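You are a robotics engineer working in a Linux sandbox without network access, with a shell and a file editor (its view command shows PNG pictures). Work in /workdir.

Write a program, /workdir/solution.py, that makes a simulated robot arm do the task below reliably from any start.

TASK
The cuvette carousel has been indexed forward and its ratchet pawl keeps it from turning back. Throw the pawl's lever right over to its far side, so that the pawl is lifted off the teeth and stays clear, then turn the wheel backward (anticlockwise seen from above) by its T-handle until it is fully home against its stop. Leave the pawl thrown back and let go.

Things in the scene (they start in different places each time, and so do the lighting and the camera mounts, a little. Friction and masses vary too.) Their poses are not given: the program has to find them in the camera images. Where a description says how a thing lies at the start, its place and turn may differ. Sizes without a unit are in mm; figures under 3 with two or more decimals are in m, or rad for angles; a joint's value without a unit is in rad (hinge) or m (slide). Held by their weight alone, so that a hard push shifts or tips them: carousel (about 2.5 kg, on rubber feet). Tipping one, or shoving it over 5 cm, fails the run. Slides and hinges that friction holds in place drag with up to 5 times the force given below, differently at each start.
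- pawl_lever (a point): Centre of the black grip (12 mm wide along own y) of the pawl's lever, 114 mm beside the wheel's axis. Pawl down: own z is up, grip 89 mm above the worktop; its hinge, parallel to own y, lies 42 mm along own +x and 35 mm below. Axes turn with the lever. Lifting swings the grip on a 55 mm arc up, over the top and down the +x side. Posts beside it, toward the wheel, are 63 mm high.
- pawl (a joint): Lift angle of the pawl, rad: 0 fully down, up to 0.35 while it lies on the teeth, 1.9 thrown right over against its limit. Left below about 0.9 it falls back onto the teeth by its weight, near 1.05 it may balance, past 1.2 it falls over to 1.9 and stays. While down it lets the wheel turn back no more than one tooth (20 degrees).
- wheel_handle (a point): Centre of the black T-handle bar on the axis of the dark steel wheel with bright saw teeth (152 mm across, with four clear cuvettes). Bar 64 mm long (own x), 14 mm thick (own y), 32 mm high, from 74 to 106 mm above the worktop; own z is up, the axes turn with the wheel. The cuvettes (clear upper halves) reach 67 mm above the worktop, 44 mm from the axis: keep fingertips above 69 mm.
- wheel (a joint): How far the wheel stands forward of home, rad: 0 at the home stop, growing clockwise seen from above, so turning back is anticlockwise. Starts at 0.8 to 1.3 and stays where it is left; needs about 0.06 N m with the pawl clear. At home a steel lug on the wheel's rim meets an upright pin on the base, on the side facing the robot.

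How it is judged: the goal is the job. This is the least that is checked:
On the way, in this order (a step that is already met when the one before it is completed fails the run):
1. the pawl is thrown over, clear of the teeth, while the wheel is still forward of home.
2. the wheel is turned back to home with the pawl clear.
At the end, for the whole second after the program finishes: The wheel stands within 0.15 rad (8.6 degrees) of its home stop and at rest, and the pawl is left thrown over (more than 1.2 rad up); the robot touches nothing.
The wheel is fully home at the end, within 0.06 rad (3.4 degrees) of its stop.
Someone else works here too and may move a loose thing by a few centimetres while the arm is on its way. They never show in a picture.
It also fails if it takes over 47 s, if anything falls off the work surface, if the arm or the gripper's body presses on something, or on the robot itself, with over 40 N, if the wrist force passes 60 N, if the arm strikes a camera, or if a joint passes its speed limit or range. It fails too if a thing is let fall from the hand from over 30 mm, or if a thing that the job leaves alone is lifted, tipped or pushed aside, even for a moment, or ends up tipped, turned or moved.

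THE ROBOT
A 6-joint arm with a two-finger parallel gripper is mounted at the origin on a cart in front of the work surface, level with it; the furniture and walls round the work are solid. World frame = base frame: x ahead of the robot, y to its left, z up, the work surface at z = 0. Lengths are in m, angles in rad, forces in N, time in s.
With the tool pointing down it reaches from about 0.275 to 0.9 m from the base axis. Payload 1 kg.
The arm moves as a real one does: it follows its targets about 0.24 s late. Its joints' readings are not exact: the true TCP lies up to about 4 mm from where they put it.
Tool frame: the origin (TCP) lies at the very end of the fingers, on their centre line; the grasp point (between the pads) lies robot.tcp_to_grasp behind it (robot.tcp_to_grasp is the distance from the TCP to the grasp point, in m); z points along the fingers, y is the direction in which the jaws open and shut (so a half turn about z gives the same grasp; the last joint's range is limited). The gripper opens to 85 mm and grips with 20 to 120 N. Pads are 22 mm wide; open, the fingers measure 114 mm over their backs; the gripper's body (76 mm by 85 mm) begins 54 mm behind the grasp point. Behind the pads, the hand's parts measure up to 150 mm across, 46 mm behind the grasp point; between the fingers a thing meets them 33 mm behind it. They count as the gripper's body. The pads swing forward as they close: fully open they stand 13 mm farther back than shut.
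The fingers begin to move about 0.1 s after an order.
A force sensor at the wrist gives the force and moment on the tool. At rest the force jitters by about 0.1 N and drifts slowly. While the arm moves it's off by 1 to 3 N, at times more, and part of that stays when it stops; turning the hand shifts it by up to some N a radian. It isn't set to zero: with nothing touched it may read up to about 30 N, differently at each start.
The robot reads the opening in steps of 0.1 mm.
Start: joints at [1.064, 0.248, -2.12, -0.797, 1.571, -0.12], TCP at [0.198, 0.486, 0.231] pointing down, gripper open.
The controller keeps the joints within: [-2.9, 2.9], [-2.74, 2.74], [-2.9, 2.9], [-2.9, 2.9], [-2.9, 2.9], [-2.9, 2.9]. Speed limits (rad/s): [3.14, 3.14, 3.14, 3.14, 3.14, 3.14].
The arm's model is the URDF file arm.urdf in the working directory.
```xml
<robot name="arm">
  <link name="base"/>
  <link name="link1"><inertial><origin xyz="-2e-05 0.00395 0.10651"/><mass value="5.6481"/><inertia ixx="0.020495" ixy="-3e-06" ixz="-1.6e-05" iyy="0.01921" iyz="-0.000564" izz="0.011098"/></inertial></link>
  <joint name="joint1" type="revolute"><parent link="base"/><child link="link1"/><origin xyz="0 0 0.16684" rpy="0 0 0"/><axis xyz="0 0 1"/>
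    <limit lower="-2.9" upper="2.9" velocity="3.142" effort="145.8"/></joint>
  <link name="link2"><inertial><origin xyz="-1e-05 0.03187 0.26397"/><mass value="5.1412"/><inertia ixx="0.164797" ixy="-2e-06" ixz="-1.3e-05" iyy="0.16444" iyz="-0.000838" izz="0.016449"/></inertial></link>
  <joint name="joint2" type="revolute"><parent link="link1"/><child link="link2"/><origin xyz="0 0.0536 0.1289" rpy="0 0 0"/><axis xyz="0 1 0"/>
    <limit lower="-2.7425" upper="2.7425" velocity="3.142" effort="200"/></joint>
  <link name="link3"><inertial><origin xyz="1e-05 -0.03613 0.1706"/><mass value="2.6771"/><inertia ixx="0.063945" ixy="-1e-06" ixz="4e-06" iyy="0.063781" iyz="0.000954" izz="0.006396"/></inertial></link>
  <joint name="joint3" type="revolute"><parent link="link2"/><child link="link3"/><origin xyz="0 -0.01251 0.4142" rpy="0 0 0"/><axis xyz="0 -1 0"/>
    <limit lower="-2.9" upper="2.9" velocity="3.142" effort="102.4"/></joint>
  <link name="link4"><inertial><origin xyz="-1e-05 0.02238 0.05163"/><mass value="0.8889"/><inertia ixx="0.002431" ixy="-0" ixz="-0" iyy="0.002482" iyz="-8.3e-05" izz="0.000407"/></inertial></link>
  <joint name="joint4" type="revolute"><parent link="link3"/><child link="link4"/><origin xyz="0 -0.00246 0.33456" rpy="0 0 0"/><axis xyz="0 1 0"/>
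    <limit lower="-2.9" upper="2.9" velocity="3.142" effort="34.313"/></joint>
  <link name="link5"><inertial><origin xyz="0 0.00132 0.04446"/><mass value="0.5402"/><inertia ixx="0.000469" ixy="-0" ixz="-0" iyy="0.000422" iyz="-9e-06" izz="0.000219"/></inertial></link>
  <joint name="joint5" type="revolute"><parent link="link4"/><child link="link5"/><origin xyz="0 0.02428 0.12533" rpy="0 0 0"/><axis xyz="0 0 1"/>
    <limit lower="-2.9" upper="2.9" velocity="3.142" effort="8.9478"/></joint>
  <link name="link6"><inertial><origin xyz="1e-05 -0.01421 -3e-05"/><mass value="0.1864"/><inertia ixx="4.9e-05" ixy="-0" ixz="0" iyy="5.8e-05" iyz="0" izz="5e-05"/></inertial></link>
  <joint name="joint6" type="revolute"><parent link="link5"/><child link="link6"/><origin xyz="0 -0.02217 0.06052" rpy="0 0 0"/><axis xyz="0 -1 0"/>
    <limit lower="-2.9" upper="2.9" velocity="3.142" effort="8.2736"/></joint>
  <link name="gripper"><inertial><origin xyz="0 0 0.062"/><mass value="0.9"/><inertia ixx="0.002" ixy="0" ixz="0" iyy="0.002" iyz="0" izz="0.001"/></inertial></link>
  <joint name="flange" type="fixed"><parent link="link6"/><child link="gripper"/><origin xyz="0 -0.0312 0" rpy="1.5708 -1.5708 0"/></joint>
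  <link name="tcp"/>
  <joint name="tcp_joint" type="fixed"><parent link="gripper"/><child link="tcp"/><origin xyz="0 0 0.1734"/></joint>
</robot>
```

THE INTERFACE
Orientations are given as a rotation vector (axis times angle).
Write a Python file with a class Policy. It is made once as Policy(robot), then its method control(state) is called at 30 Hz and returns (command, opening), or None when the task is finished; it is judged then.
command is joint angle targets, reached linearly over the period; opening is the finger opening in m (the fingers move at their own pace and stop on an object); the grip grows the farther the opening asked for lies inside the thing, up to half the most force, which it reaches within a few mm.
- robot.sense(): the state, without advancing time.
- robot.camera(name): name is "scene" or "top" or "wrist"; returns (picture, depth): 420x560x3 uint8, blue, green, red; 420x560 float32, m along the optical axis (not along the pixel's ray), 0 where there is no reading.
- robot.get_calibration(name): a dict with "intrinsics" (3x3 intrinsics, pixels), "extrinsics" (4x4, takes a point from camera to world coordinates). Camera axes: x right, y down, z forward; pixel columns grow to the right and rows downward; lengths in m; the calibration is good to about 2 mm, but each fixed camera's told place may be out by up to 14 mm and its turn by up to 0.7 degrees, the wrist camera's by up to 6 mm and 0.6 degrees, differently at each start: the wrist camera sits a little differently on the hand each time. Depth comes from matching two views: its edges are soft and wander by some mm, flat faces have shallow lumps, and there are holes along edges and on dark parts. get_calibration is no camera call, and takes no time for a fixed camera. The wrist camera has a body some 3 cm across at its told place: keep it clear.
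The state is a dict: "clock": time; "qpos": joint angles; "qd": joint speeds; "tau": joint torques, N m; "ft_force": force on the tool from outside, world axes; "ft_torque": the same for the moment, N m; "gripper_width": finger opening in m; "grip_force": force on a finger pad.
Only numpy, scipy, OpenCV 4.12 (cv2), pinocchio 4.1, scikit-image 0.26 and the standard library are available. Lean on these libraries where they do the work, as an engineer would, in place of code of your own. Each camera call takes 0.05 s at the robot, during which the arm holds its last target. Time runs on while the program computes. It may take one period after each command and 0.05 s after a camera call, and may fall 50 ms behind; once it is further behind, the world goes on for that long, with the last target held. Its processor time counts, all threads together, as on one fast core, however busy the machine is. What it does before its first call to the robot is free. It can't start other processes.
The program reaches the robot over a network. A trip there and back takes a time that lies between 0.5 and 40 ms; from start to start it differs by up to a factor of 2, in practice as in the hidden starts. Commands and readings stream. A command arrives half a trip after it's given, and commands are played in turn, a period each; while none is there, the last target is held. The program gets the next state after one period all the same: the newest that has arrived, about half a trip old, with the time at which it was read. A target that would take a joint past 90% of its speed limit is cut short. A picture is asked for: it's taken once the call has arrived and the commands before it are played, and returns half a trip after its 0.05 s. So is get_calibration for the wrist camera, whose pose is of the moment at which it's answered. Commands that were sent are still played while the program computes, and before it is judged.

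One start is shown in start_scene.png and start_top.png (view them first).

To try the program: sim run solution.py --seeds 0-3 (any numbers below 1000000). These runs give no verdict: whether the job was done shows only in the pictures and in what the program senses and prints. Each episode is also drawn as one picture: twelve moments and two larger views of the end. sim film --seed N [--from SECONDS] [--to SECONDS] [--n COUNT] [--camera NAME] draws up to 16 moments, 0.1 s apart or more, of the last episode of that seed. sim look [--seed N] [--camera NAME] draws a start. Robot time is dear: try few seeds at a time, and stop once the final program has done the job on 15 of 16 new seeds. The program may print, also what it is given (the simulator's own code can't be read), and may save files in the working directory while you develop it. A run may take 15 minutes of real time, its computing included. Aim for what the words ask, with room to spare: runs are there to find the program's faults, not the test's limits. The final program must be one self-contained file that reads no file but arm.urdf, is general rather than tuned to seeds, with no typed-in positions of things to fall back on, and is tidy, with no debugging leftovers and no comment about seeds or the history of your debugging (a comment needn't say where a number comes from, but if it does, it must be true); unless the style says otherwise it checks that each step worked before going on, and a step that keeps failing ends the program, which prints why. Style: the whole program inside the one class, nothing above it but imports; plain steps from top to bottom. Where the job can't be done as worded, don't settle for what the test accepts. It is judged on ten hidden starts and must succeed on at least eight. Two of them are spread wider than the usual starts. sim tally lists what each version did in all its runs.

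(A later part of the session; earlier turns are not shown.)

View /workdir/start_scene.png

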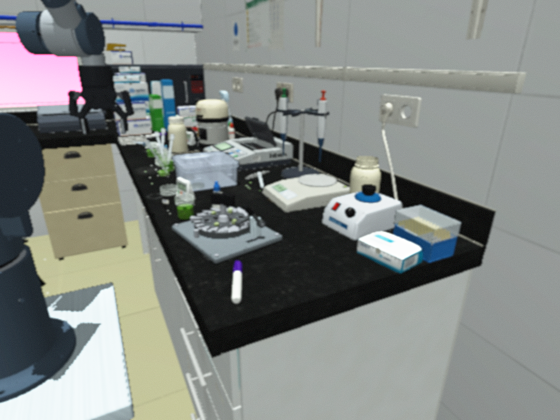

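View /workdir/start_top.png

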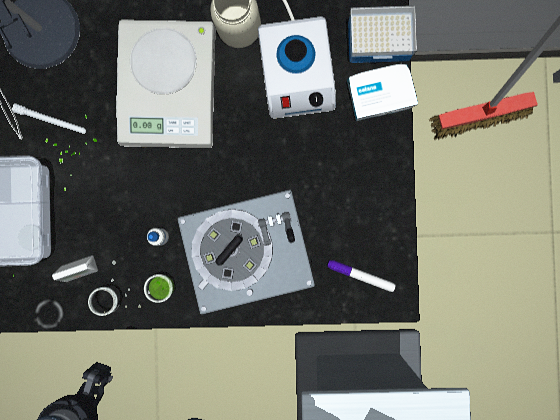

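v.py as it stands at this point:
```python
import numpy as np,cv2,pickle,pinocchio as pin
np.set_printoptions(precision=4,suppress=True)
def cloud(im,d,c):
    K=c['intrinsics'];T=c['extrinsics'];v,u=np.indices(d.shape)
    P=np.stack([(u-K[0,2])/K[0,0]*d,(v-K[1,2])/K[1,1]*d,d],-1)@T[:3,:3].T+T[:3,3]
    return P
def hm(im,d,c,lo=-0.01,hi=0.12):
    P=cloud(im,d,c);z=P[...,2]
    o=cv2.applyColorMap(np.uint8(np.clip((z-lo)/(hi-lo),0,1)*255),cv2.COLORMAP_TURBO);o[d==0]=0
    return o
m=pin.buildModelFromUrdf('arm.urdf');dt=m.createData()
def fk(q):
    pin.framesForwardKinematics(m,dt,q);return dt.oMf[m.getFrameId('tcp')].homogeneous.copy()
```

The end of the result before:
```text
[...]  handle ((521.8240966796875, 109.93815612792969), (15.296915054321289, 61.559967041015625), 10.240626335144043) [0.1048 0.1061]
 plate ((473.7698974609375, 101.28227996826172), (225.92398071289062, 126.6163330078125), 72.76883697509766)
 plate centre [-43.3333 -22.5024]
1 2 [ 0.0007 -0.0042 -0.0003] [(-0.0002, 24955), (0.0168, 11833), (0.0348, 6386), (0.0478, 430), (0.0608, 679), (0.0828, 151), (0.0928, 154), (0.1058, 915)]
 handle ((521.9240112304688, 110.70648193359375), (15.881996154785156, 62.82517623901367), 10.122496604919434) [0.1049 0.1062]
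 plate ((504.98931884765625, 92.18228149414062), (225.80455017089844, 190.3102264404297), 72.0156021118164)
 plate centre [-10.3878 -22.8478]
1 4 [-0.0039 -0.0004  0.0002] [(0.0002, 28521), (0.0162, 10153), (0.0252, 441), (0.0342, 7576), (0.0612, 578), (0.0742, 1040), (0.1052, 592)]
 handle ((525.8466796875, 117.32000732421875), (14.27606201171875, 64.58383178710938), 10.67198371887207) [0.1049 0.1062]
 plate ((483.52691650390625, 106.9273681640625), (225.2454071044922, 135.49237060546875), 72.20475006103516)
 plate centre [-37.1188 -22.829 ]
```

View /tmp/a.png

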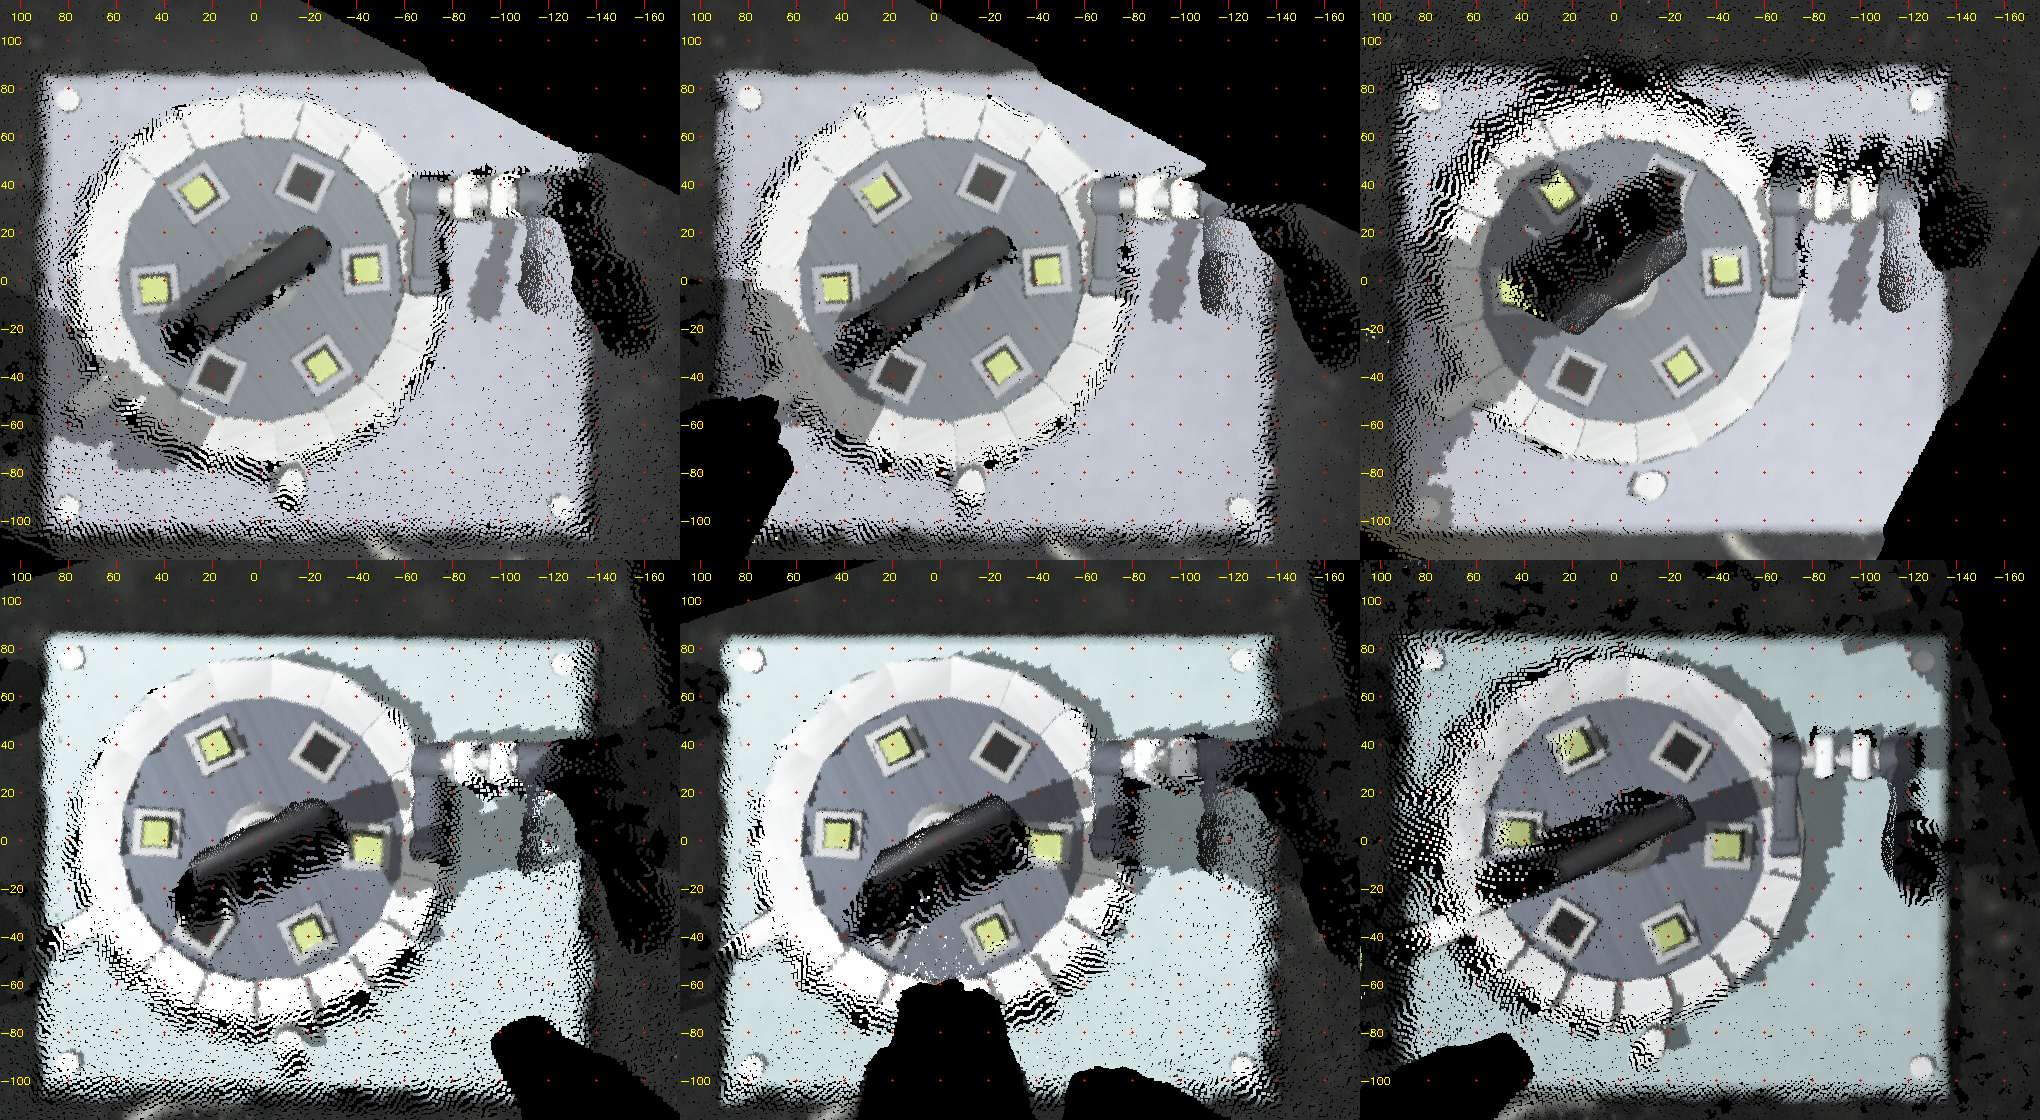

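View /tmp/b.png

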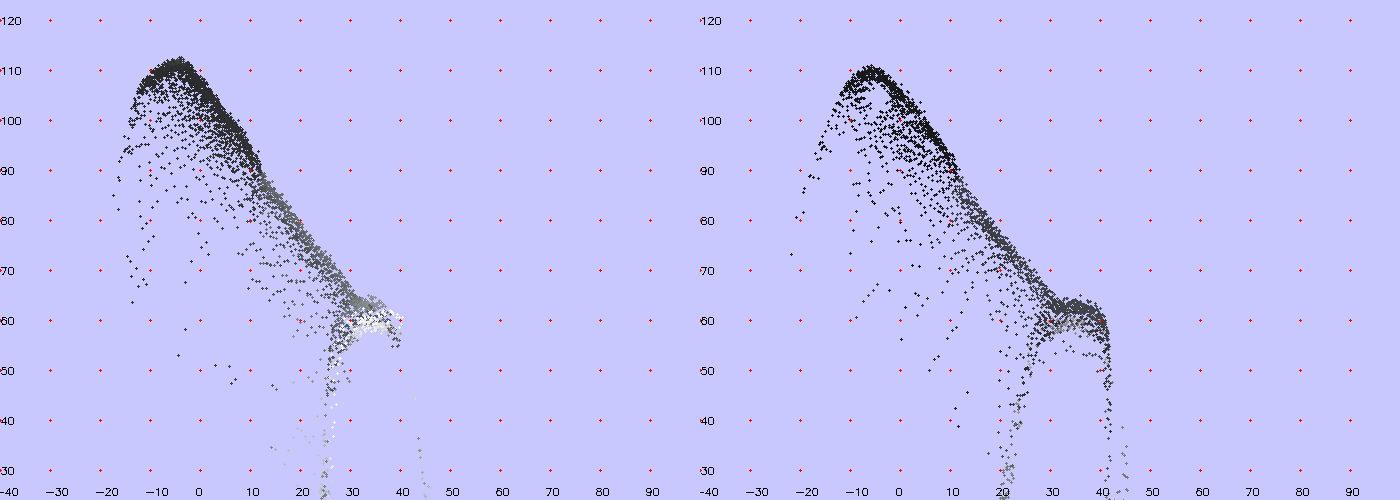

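```bash
cd /workdir; cat > f.py <<'E'
from v import *
import glob
rows=[];crops=[]
for j,f in enumerate(sorted(glob.glob('data/e_*'))):
    pics,log=pickle.load(open(f,'rb'));r=[];cr=[]
    for i in (1,2,3):
        n,x,s=pics[i];T=fk(s['qpos']);P=(cloud(*x)-T[:3,3])@T[:3,:3]*1000;m=(x[1]>0)&(P[...,2]<8)&(P[...,2]>-45)
        for (a,b) in ((1,0),(1,2),(0,2)):
            im=np.full((320,560 if a==1 else 240,3),255,np.uint8);c=im.shape[1]//2;cy=160 if b==0 else 260
            for p,col in zip(P[m],x[0][m]):
                u,v=int(c+p[a]*5),int(cy+p[b]*5)
                if 0<=u<im.shape[1] and 0<=v<320: im[v,u]=col
            im[cy]=(0,0,255);im[:,c]=(0,0,255);im[:,0]=0;im[0]=0
            r.append(im)
        rows.append(np.hstack(r+[cv2.resize(x[0][240:347,90:330],(720,320))]));r=[]
cv2.imwrite('/tmp/a.png',np.vstack(rows))
E
python f.py
```

View /tmp/a.png

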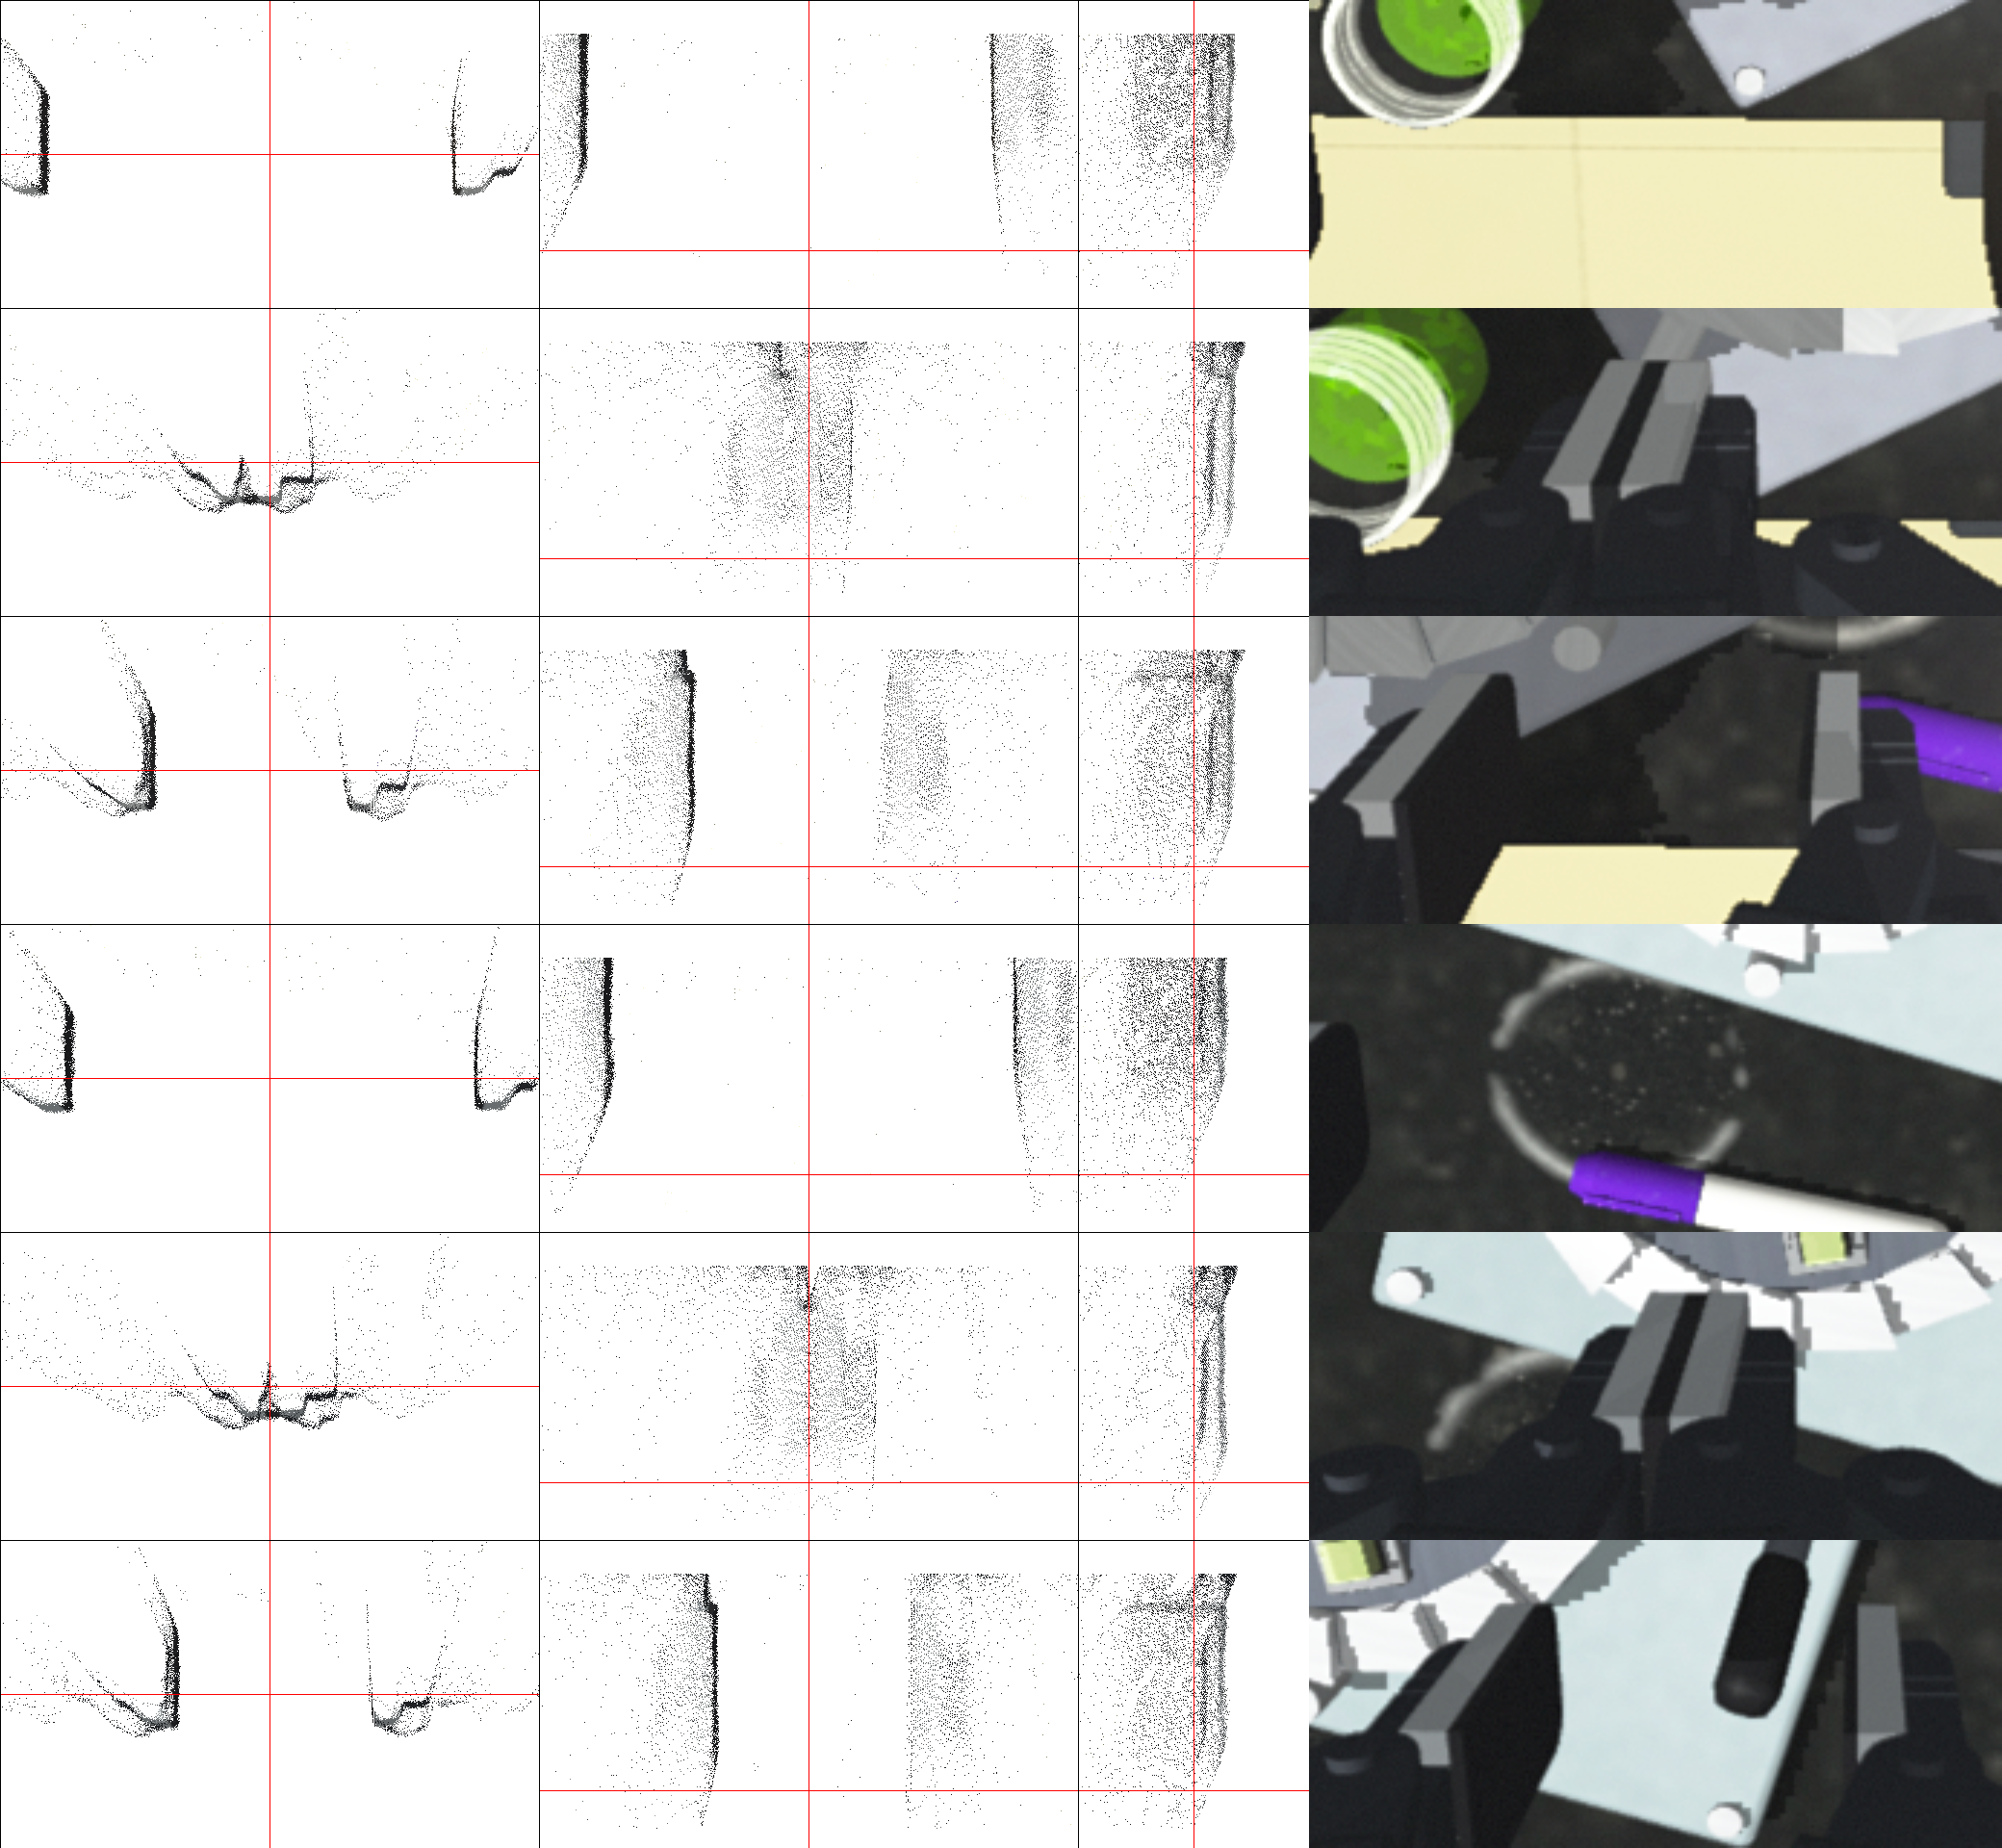

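```bash
cd /workdir; cat > solution.py <<'E'
import cv2
import numpy as np
import pinocchio as pin
from scipy import ndimage, optimize, special


class Policy:
    """Throws the carousel's pawl over, then turns the wheel back to its home stop.

    The carousel's frame has its origin on the worktop under the wheel's axis, x pointing
    away from the home pin and z up. Its pose is (x, y, yaw) in the world. The hand always
    points straight down. Every step is a generator that yields one command per period.
    """

    PERIOD = 1 / 30
    TRIES = 3

    # The carousel's shape, in its own frame.
    PLATE_CENTRE = np.array([-0.010, -0.023])
    PLATE_HALF = np.array([0.095, 0.113])
    PLATE_TOP = 0.016
    WHEEL_RADIUS = 0.076
    WHEEL_TOP = 0.038
    HANDLE_TOP = 0.106
    HINGE = np.array([0.034, -0.114, 0.054])
    LEVER_LENGTH = 0.055
    LEVER_REST = np.arctan2(35, 42)  # the lever's slope with the pawl fully down
    PAWL_LIMIT = 1.9

    # The hand, and the heights of its tip.
    PAD_HALF_WIDTH = 0.011
    OPEN = 0.045
    SURVEY_HEIGHT = 0.21
    HOVER_HEIGHT = 0.145
    HANDLE_GRASP_HEIGHT = 0.081
    LEVER_GRASP_DEPTH = 0.012  # how far the fingertips reach below the grip's centre

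    class Failed(Exception):
        """A step did not work; the message says why."""

    def __init__(self, robot):
        self.robot = robot
        self.model = pin.buildModelFromUrdf("arm.urdf")
        self.data = self.model.createData()
        self.tcp = self.model.getFrameId("tcp")
        self.state = None
        self.target = None
        self.opening = 0.085
        self.mount_error = np.zeros(3)
        self.pose = None
        self.steps = self.job()

    def control(self, state):
        self.state = state
        return next(self.steps, None)

    # ------------------------------------------------------------------ the job

    def job(self):
        self.target = self.state["qpos"].copy()
        try:
            yield from self.attempt("find the carousel", self.find_carousel)
            yield from self.attempt("throw the pawl", self.throw_pawl)
            yield from self.attempt("turn the wheel home", self.turn_wheel_home)
            print("Done: the wheel is home and the pawl is thrown over.")
        except self.Failed as reason:
            print(f"Stopped: {reason}")

    def attempt(self, name, step):
        """Runs a step, letting go and backing off before each new try."""
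        for _ in range(self.TRIES):
            try:
                yield from step()
                return
            except self.Failed as reason:
                print(f"Could not {name}: {reason}")
                yield from self.let_go()
        raise self.Failed(f"could not {name} in {self.TRIES} tries")

    def find_carousel(self):
        x, y = self.find_wheel_from_above()
        self.opening = 0.085
        yield from self.move([x - 0.03, y - 0.02, self.SURVEY_HEIGHT], 0.0)
        yield from self.settle()
        self.calibrate_wrist_camera()
        self.pose = np.array([x, y, 0.0])
        self.look(yaw_range=np.pi / 2)

    def throw_pawl(self):
        # Hover over the lever until a fresh picture agrees with where the hand is.
        self.opening = self.OPEN
        points = yield from self.hover(lambda: (self.in_world(self.grip_place(0.2)), self.pose[2]))
        pawl = self.measure_pawl(points)
        if pawl > 1.2:
            return

        # Straddle the grip, make sure it is still there, and pinch it lightly.
        yaw = self.pose[2]
        yield from self.move(self.lever_grasp(pawl), yaw, speed=0.12, force_limit=12)
        yield from self.settle()
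        self.check_unmoved()
        yield from self.pinch(width=0.012, force=6)

        # Carry it round its hinge, the grip swivelling between the pads.
        end = self.PAWL_LIMIT - 0.08
        yield from self.follow(lambda s: (self.lever_grasp(pawl + s * (end - pawl)), yaw),
                               duration=3.0, force_limit=20)
        yield from self.settle()
        yield from self.let_go()

        pawl = self.measure_pawl(self.look())
        print(f"Pawl at {pawl:.2f} rad.")
        if pawl < 1.6:
            raise self.Failed("the lever did not stay over")

    def turn_wheel_home(self):
        # Hover over the handle, then take it across its thickness.
        self.opening = self.OPEN
        points = yield from self.hover(lambda: (self.pose[:2], self.pose[2] - 0.5))
        wheel = self.measure_wheel(points)
        print(f"Wheel {wheel:.2f} rad forward of home.")
        x, y, home = self.pose
        yield from self.move([x, y, self.HOVER_HEIGHT - 0.015], home - wheel)
        grasp = np.array([x, y, self.HANDLE_GRASP_HEIGHT])
        yield from self.move(grasp, home - wheel, speed=0.12, force_limit=12)
        yield from self.settle()
        self.check_unmoved()
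        yield from self.pinch(width=0.014, force=30)

        # Turn most of the way, then creep on until the stop is felt.
        yaw = home - min(wheel, 0.15)
        yield from self.move(grasp, yaw, turn_speed=0.7, force_limit=20)
        yield from self.creep_to_stop(grasp, yaw, home + 0.12)
        yield from self.let_go()

        yield from self.move([x, y, self.SURVEY_HEIGHT - 0.03], home)
        yield from self.settle()
        points = self.look()
        wheel, pawl = self.measure_wheel(points), self.measure_pawl(points)
        print(f"Wheel at {wheel:.3f} rad, pawl at {pawl:.2f} rad.")
        if wheel > 0.05:
            raise self.Failed("the wheel is short of home")
        if pawl < 1.6:
            raise self.Failed("the pawl is no longer thrown over")

    # ------------------------------------------------------------------ handling

    def hover(self, aim):
        """Holds the hand over aim() = (place, yaw), re-aiming until the carousel stays put."""
        for _ in range(self.TRIES):
            before = self.pose
            place, yaw = aim()
            yield from self.move([*place[:2], self.HOVER_HEIGHT], yaw)
            yield from self.settle()
            points = self.look()
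            if not self.has_moved(before):
                return points
        raise self.Failed("the carousel keeps moving")

    def check_unmoved(self):
        before = self.pose
        self.look()
        if self.has_moved(before):
            raise self.Failed("the carousel was moved")
        self.pose = before

    def has_moved(self, before):
        change = self.pose - before
        return np.hypot(*change[:2]) > 0.005 or abs(change[2]) > 0.04

    def pinch(self, width, force):
        """Closes on a part of the given width until the pads press with the given force."""
        self.opening = width + 0.006
        yield from self.wait(0.5)
        while self.state["grip_force"] < force:
            if self.opening < width - 0.008:
                raise self.Failed("there is nothing between the fingers")
            self.opening -= 0.0002
            yield from self.wait(self.PERIOD)
        yield from self.wait(0.3)

    def creep_to_stop(self, place, yaw, last_yaw):
        """Turns the hand slowly anticlockwise until the torque rises above the wheel's drag."""
        torques = []
        while yaw < last_yaw:
            yaw += 0.12 * self.PERIOD
            yield from self.command(place, yaw)
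            torques.append(-self.state["ft_torque"][2])
            if len(torques) > 15 and np.mean(torques[-2:]) > np.median(torques[8:15]) + 0.35:
                yield from self.command(place, self.hand(self.state["qpos"])[1])
                return
        raise self.Failed("the home stop was not felt")

    def let_go(self):
        """Opens the fingers and rises clear of the carousel."""
        self.opening = max(self.opening, self.OPEN)
        yield from self.wait(0.5)
        place, yaw = self.hand(self.target)
        yield from self.move([*place[:2], max(place[2], self.HOVER_HEIGHT)], yaw)
        yield from self.settle()

    def grip_place(self, pawl):
        """The centre of the lever's grip, in the carousel's frame."""
        slope = self.LEVER_REST + pawl
        return self.HINGE + self.LEVER_LENGTH * np.array([-np.cos(slope), 0, np.sin(slope)])

    def lever_grasp(self, pawl):
        return self.in_world(self.grip_place(pawl)) - [0, 0, self.LEVER_GRASP_DEPTH]

    # ------------------------------------------------------------------ motion

    def move(self, place, yaw, speed=0.35, turn_speed=1.5, force_limit=25):
        """Moves the hand in a straight line; the speeds are peak speeds."""
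        start, start_yaw = self.hand(self.target)
        shift, turn = np.asarray(place) - start, yaw - start_yaw
        duration = np.pi / 2 * max(np.linalg.norm(shift) / speed, abs(turn) / turn_speed)
        yield from self.follow(lambda s: (start + s * shift, start_yaw + s * turn),
                               max(duration, 0.5), force_limit)

    def follow(self, path, duration, force_limit):
        """Eases the hand along path(s) = (place, yaw), s from 0 to 1; halts if it meets force."""
        unloaded = self.state["ft_force"]
        for phase in np.linspace(0, np.pi, round(duration / self.PERIOD) + 1)[1:]:
            yield from self.command(*path((1 - np.cos(phase)) / 2))
            force = np.linalg.norm(self.state["ft_force"] - unloaded)
            if force > force_limit:
                self.target = self.state["qpos"].copy()
                raise self.Failed(f"the hand met a force of {force:.0f} N")

    def command(self, place, yaw):
        """Sends the hand to a place and yaw for one period."""
        goal = pin.SE3(pin.rpy.rpyToMatrix(np.pi, 0, yaw), np.array(place, float))
        q = self.target.copy()
        for _ in range(20):
            error = pin.log6(self.tool_pose(q).actInv(goal)).vector
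            if np.abs(error).max() < 1e-6:
                break
            jacobian = pin.computeFrameJacobian(self.model, self.data, q, self.tcp)
            q += np.linalg.lstsq(jacobian, error, rcond=None)[0]
        if (np.abs(error).max() > 1e-4 or np.abs(q - self.target).max() > 0.15
                or np.any(np.abs(q) > self.model.upperPositionLimit - 0.03)):
            raise self.Failed("the place is out of the arm's reach")
        self.target = q
        yield from self.wait(self.PERIOD)

    def wait(self, seconds):
        for _ in range(round(seconds / self.PERIOD)):
            yield self.target.copy(), self.opening

    def settle(self):
        """Waits for the arm to catch up with its target."""
        yield from self.wait(0.3)
        for _ in range(15):
            if np.abs(self.state["qd"]).max() < 0.01:
                return
            yield from self.wait(self.PERIOD)

    def tool_pose(self, q):
        pin.framesForwardKinematics(self.model, self.data, q)
        return self.data.oMf[self.tcp].copy()

    def hand(self, q):
        """The hand's place and yaw at the joint angles q."""
        pose = self.tool_pose(q)
        return pose.translation, np.arctan2(pose.rotation[1, 0], pose.rotation[0, 0])

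    # ------------------------------------------------------------------ seeing

    def picture(self, camera):
        """Returns the grey picture, each pixel's world point, which are valid, and the calibration."""
        colour, depth = self.robot.camera(camera)
        calibration = self.robot.get_calibration(camera)
        rows, columns = np.indices(depth.shape)
        rays = np.dstack([columns, rows, np.ones_like(rows)]) @ np.linalg.inv(calibration["intrinsics"]).T
        to_world = calibration["extrinsics"]
        points = (rays * depth[..., None]) @ to_world[:3, :3].T + to_world[:3, 3]
        return cv2.cvtColor(colour, cv2.COLOR_BGR2GRAY), points, depth > 0, calibration

    def find_wheel_from_above(self):
        """The wheel's rough place: a raised disc with a bright rim and a tall black middle."""
        grey, points, valid, calibration = self.picture("top")
        nearest = ndimage.distance_transform_edt(~valid, return_distances=False, return_indices=True)
        points = points[tuple(nearest)]
        pixel = (calibration["extrinsics"][2, 3] - self.WHEEL_TOP) / calibration["intrinsics"][0, 0]
        half = int(1.25 * self.WHEEL_RADIUS / pixel)
        radius = pixel * np.hypot(*np.mgrid[-half:half + 1, -half:half + 1])
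        rings = [radius < 0.012, radius < 0.060, radius < self.WHEEL_RADIUS]
        heights = np.select(rings, [0.09, self.WHEEL_TOP, self.WHEEL_TOP], 0.012)
        shades = np.select(rings, [0.1, 0.45, 0.9], 0.6)
        score = sum(cv2.matchTemplate(np.float32(image), np.float32(template), cv2.TM_CCOEFF_NORMED)
                    for image, template in [(points[..., 2].clip(-0.03, 0.15), heights), (grey, shades)])
        _, best, _, (column, row) = cv2.minMaxLoc(score)
        if best < 0.85:
            raise self.Failed("the top camera does not show the wheel")
        return points[row + half, column + half, :2]

    def calibrate_wrist_camera(self):
        """Finds the sideways error of the camera's told place from where it sees the open pads."""
        grey, points, valid, _ = self.picture("wrist")
        tool = self.tool_pose(self.state["qpos"])
        x, y, z = ((points[valid] - tool.translation) @ tool.rotation).T
        half = self.state["gripper_width"] / 2
        faces, edges = [], []
        for side in (-1, 1):
            pad = (z > -0.042) & (z < -0.024) & (np.abs(x) < 0.022) & (np.abs(side * y - half) < 0.016)
            if pad.sum() < 100:
                raise self.Failed("the wrist camera does not show the fingers")
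            edge = np.percentile(x[pad], 93)
            face = pad & (x > edge - 0.012) & (x < edge - 0.002)
            faces.append(side * np.percentile(side * y[face], 15))
            edges.append(edge)
        self.mount_error = np.array([np.mean(edges) - self.PAD_HALF_WIDTH, np.mean(faces), 0])

    def look(self, yaw_range=0.4):
        """Updates the carousel's pose from a wrist picture; returns the points in its frame."""
        _, points, valid, _ = self.picture("wrist")
        tool = self.tool_pose(self.state["qpos"])
        points = points[valid] - tool.rotation @ self.mount_error
        in_tool = (points - tool.translation) @ tool.rotation
        off_hand = (in_tool[:, 2] > 0.004) | (in_tool[:, 0] > 0.02) | (np.abs(in_tool[:, 1]) < 0.012)
        points = points[off_hand & (points[:, 2] > -0.012) & (points[:, 2] < 0.135)]
        worktop = points[points[:, 2] < 0.008, 2]
        if len(worktop) < 1000:
            raise self.Failed("the wrist camera does not show the worktop")
        points[:, 2] -= np.median(worktop)
        low = points[points[:, 2] < 0.05]
        self.pose = self.refine_pose(low, self.search_pose(low, yaw_range))
        return self.in_carousel(points, self.pose)

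    def search_pose(self, points, yaw_range):
        """The pose near the last one at which most cells of a grid have the model's height."""
        cell, half, reach = 0.004, 48, 20
        size = 2 * (half + reach) + 1
        cells = np.round((points[:, :2] - self.pose[:2]) / cell).astype(int) + half + reach
        inside = np.all((cells >= 0) & (cells < size), axis=1)
        bounds = [0.008, 0.027]
        seen = np.zeros((size, size, 3), np.float32)
        seen[(*cells[inside].T, np.digitize(points[inside, 2], bounds))] = 1
        grid = cell * np.mgrid[-half:half + 1, -half:half + 1, :1].reshape(3, -1).T
        best = (-np.inf, None)
        for yaw in self.pose[2] + np.arange(-yaw_range, yaw_range + 0.01, 0.08):
            levels = np.digitize(self.model_height(grid, [0, 0, yaw]), bounds)
            template = np.float32(np.eye(3)[levels] - 0.5) * np.float32([0.5, 1, 1])
            score = cv2.matchTemplate(seen, template.reshape(2 * half + 1, -1, 3), cv2.TM_CCORR)
            _, value, _, (column, row) = cv2.minMaxLoc(score)
            if value > best[0]:
                best = (value, [*(self.pose[:2] + cell * (np.array([row, column]) - reach)), yaw])
        return best[1]

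    def refine_pose(self, points, guess):
        """Fits the outlines of the plate and the wheel to the points near them."""
        plate, wheel = self.outline_distances(points, guess)
        points = points[(np.abs(plate) < 0.012) | (np.abs(wheel) < 0.012)][::3]
        if len(points) < 500:
            raise self.Failed("the wrist camera does not show the carousel")
        fit = optimize.least_squares(lambda pose: self.model_height(points, pose) - points[:, 2], guess,
                                     loss="soft_l1", f_scale=0.003, x_scale=[1, 1, 10], ftol=1e-4)
        if np.mean(np.abs(fit.fun) < 0.006) < 0.6:
            raise self.Failed("what the wrist camera shows does not match the carousel")
        return fit.x

    def outline_distances(self, points, pose):
        """How far world points lie inside the plate's outline and inside the wheel's."""
        xy = self.in_carousel(points, pose)[:, :2]
        plate = self.PLATE_HALF - np.abs(xy - self.PLATE_CENTRE)
        return np.minimum(*plate.T), self.WHEEL_RADIUS - np.hypot(*xy.T)

    def model_height(self, points, pose):
        """The height of the plate and wheel, with softened edges, under world points."""
        plate, wheel = special.expit(np.array(self.outline_distances(points, pose)) / 0.0012)
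        return self.PLATE_TOP * plate + (self.WHEEL_TOP - self.PLATE_TOP) * wheel

    def measure_pawl(self, points):
        """The pawl's lift, from the top of the lever's rounded end."""
        x, y, z = (points - self.HINGE).T
        lever = (np.abs(y) < 0.009) & (np.hypot(x, z) > 0.04) & (np.hypot(x, z) < 0.078) & (z > 0.02)
        if lever.sum() < 40:
            raise self.Failed("the wrist camera does not show the lever")
        top = lever & (z > np.percentile(z[lever], 98) - 0.005)
        return np.arctan2(np.mean(z[top]) - 0.005, -np.mean(x[top])) - self.LEVER_REST

    def measure_wheel(self, points):
        """How far the wheel stands forward of home, where the handle lies along x."""
        top = (np.hypot(*points[:, :2].T) < 0.04) & (np.abs(points[:, 2] - self.HANDLE_TOP) < 0.005)
        if top.sum() < 150:
            raise self.Failed("the wrist camera does not show the handle")
        dx, dy, _, _ = cv2.fitLine(np.float32(points[top, :2]), cv2.DIST_L2, 0, 0.01, 0.01).ravel()
        return (0.8 - np.arctan2(dy, dx)) % np.pi - 0.8

    def in_world(self, point):
        return pin.rpy.rpyToMatrix(0, 0, self.pose[2]) @ point + [*self.pose[:2], 0]

    @staticmethod
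    def in_carousel(points, pose):
        return (points - [pose[0], pose[1], 0]) @ pin.rpy.rpyToMatrix(0, 0, pose[2])
E
cat > off.py <<'E'
from v import *
import glob,time,solution
class R:
    def camera(s,n): return s.x[:2]
    def get_calibration(s,n): return s.x[2]
for f in sorted(glob.glob('data/e_*')):
    pics,log=pickle.load(open(f,'rb'));r=R();P=solution.Policy(r)
    r.x=pics[0][1];c=P.find_wheel_from_above();print('top',c)
    for i in (4,1):
        r.x=pics[i][1];P.state=pics[i][2];P.calibrate_wrist_camera();print('mount',P.mount_error*1000)
    for n,x,s in pics[1:]:
        r.x=x;P.state=s;P.pose=np.array([*c,0]);t=time.process_time()
        try:
            p=P.look(1.57);print(P.pose,round(time.process_time()-t,2),P.measure_pawl(p),P.measure_wheel(p))
        except Exception as e: print(repr(e),P.pose)
E
OMP_NUM_THREADS=1 python off.py
```

```text
top [0.4182 0.3034]
mount [-3.1518 -4.0599  0.    ]
mount [-3.1289 -4.0443  0.    ]
[0.4253 0.2904 0.477 ] 1.24 0.21908952298047513 0.94105476
[0.4253 0.2898 0.4742] 1.26 0.21824174250922201 0.93870884
[0.4254 0.2896 0.4695] 1.28 0.22726508519737398 0.9601688
[0.4268 0.29   0.4811] 1.18 0.19488640672105995 0.9558963
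top [0.5336 0.1194]
mount [-4.7344  0.6967  0.    ]
mount [-4.6961  0.7169  0.    ]
[ 0.5265  0.1103 -0.3101] 1.29 0.1912502329942537 1.1026165
[ 0.5264  0.1108 -0.3134] 1.28 0.20175521181515732 1.0920258
[ 0.5272  0.1109 -0.3118] 1.21 0.2129982057203771 1.0825801
[ 0.5265  0.1124 -0.313 ] 1.26 0.2063031518713686 1.0911846
```

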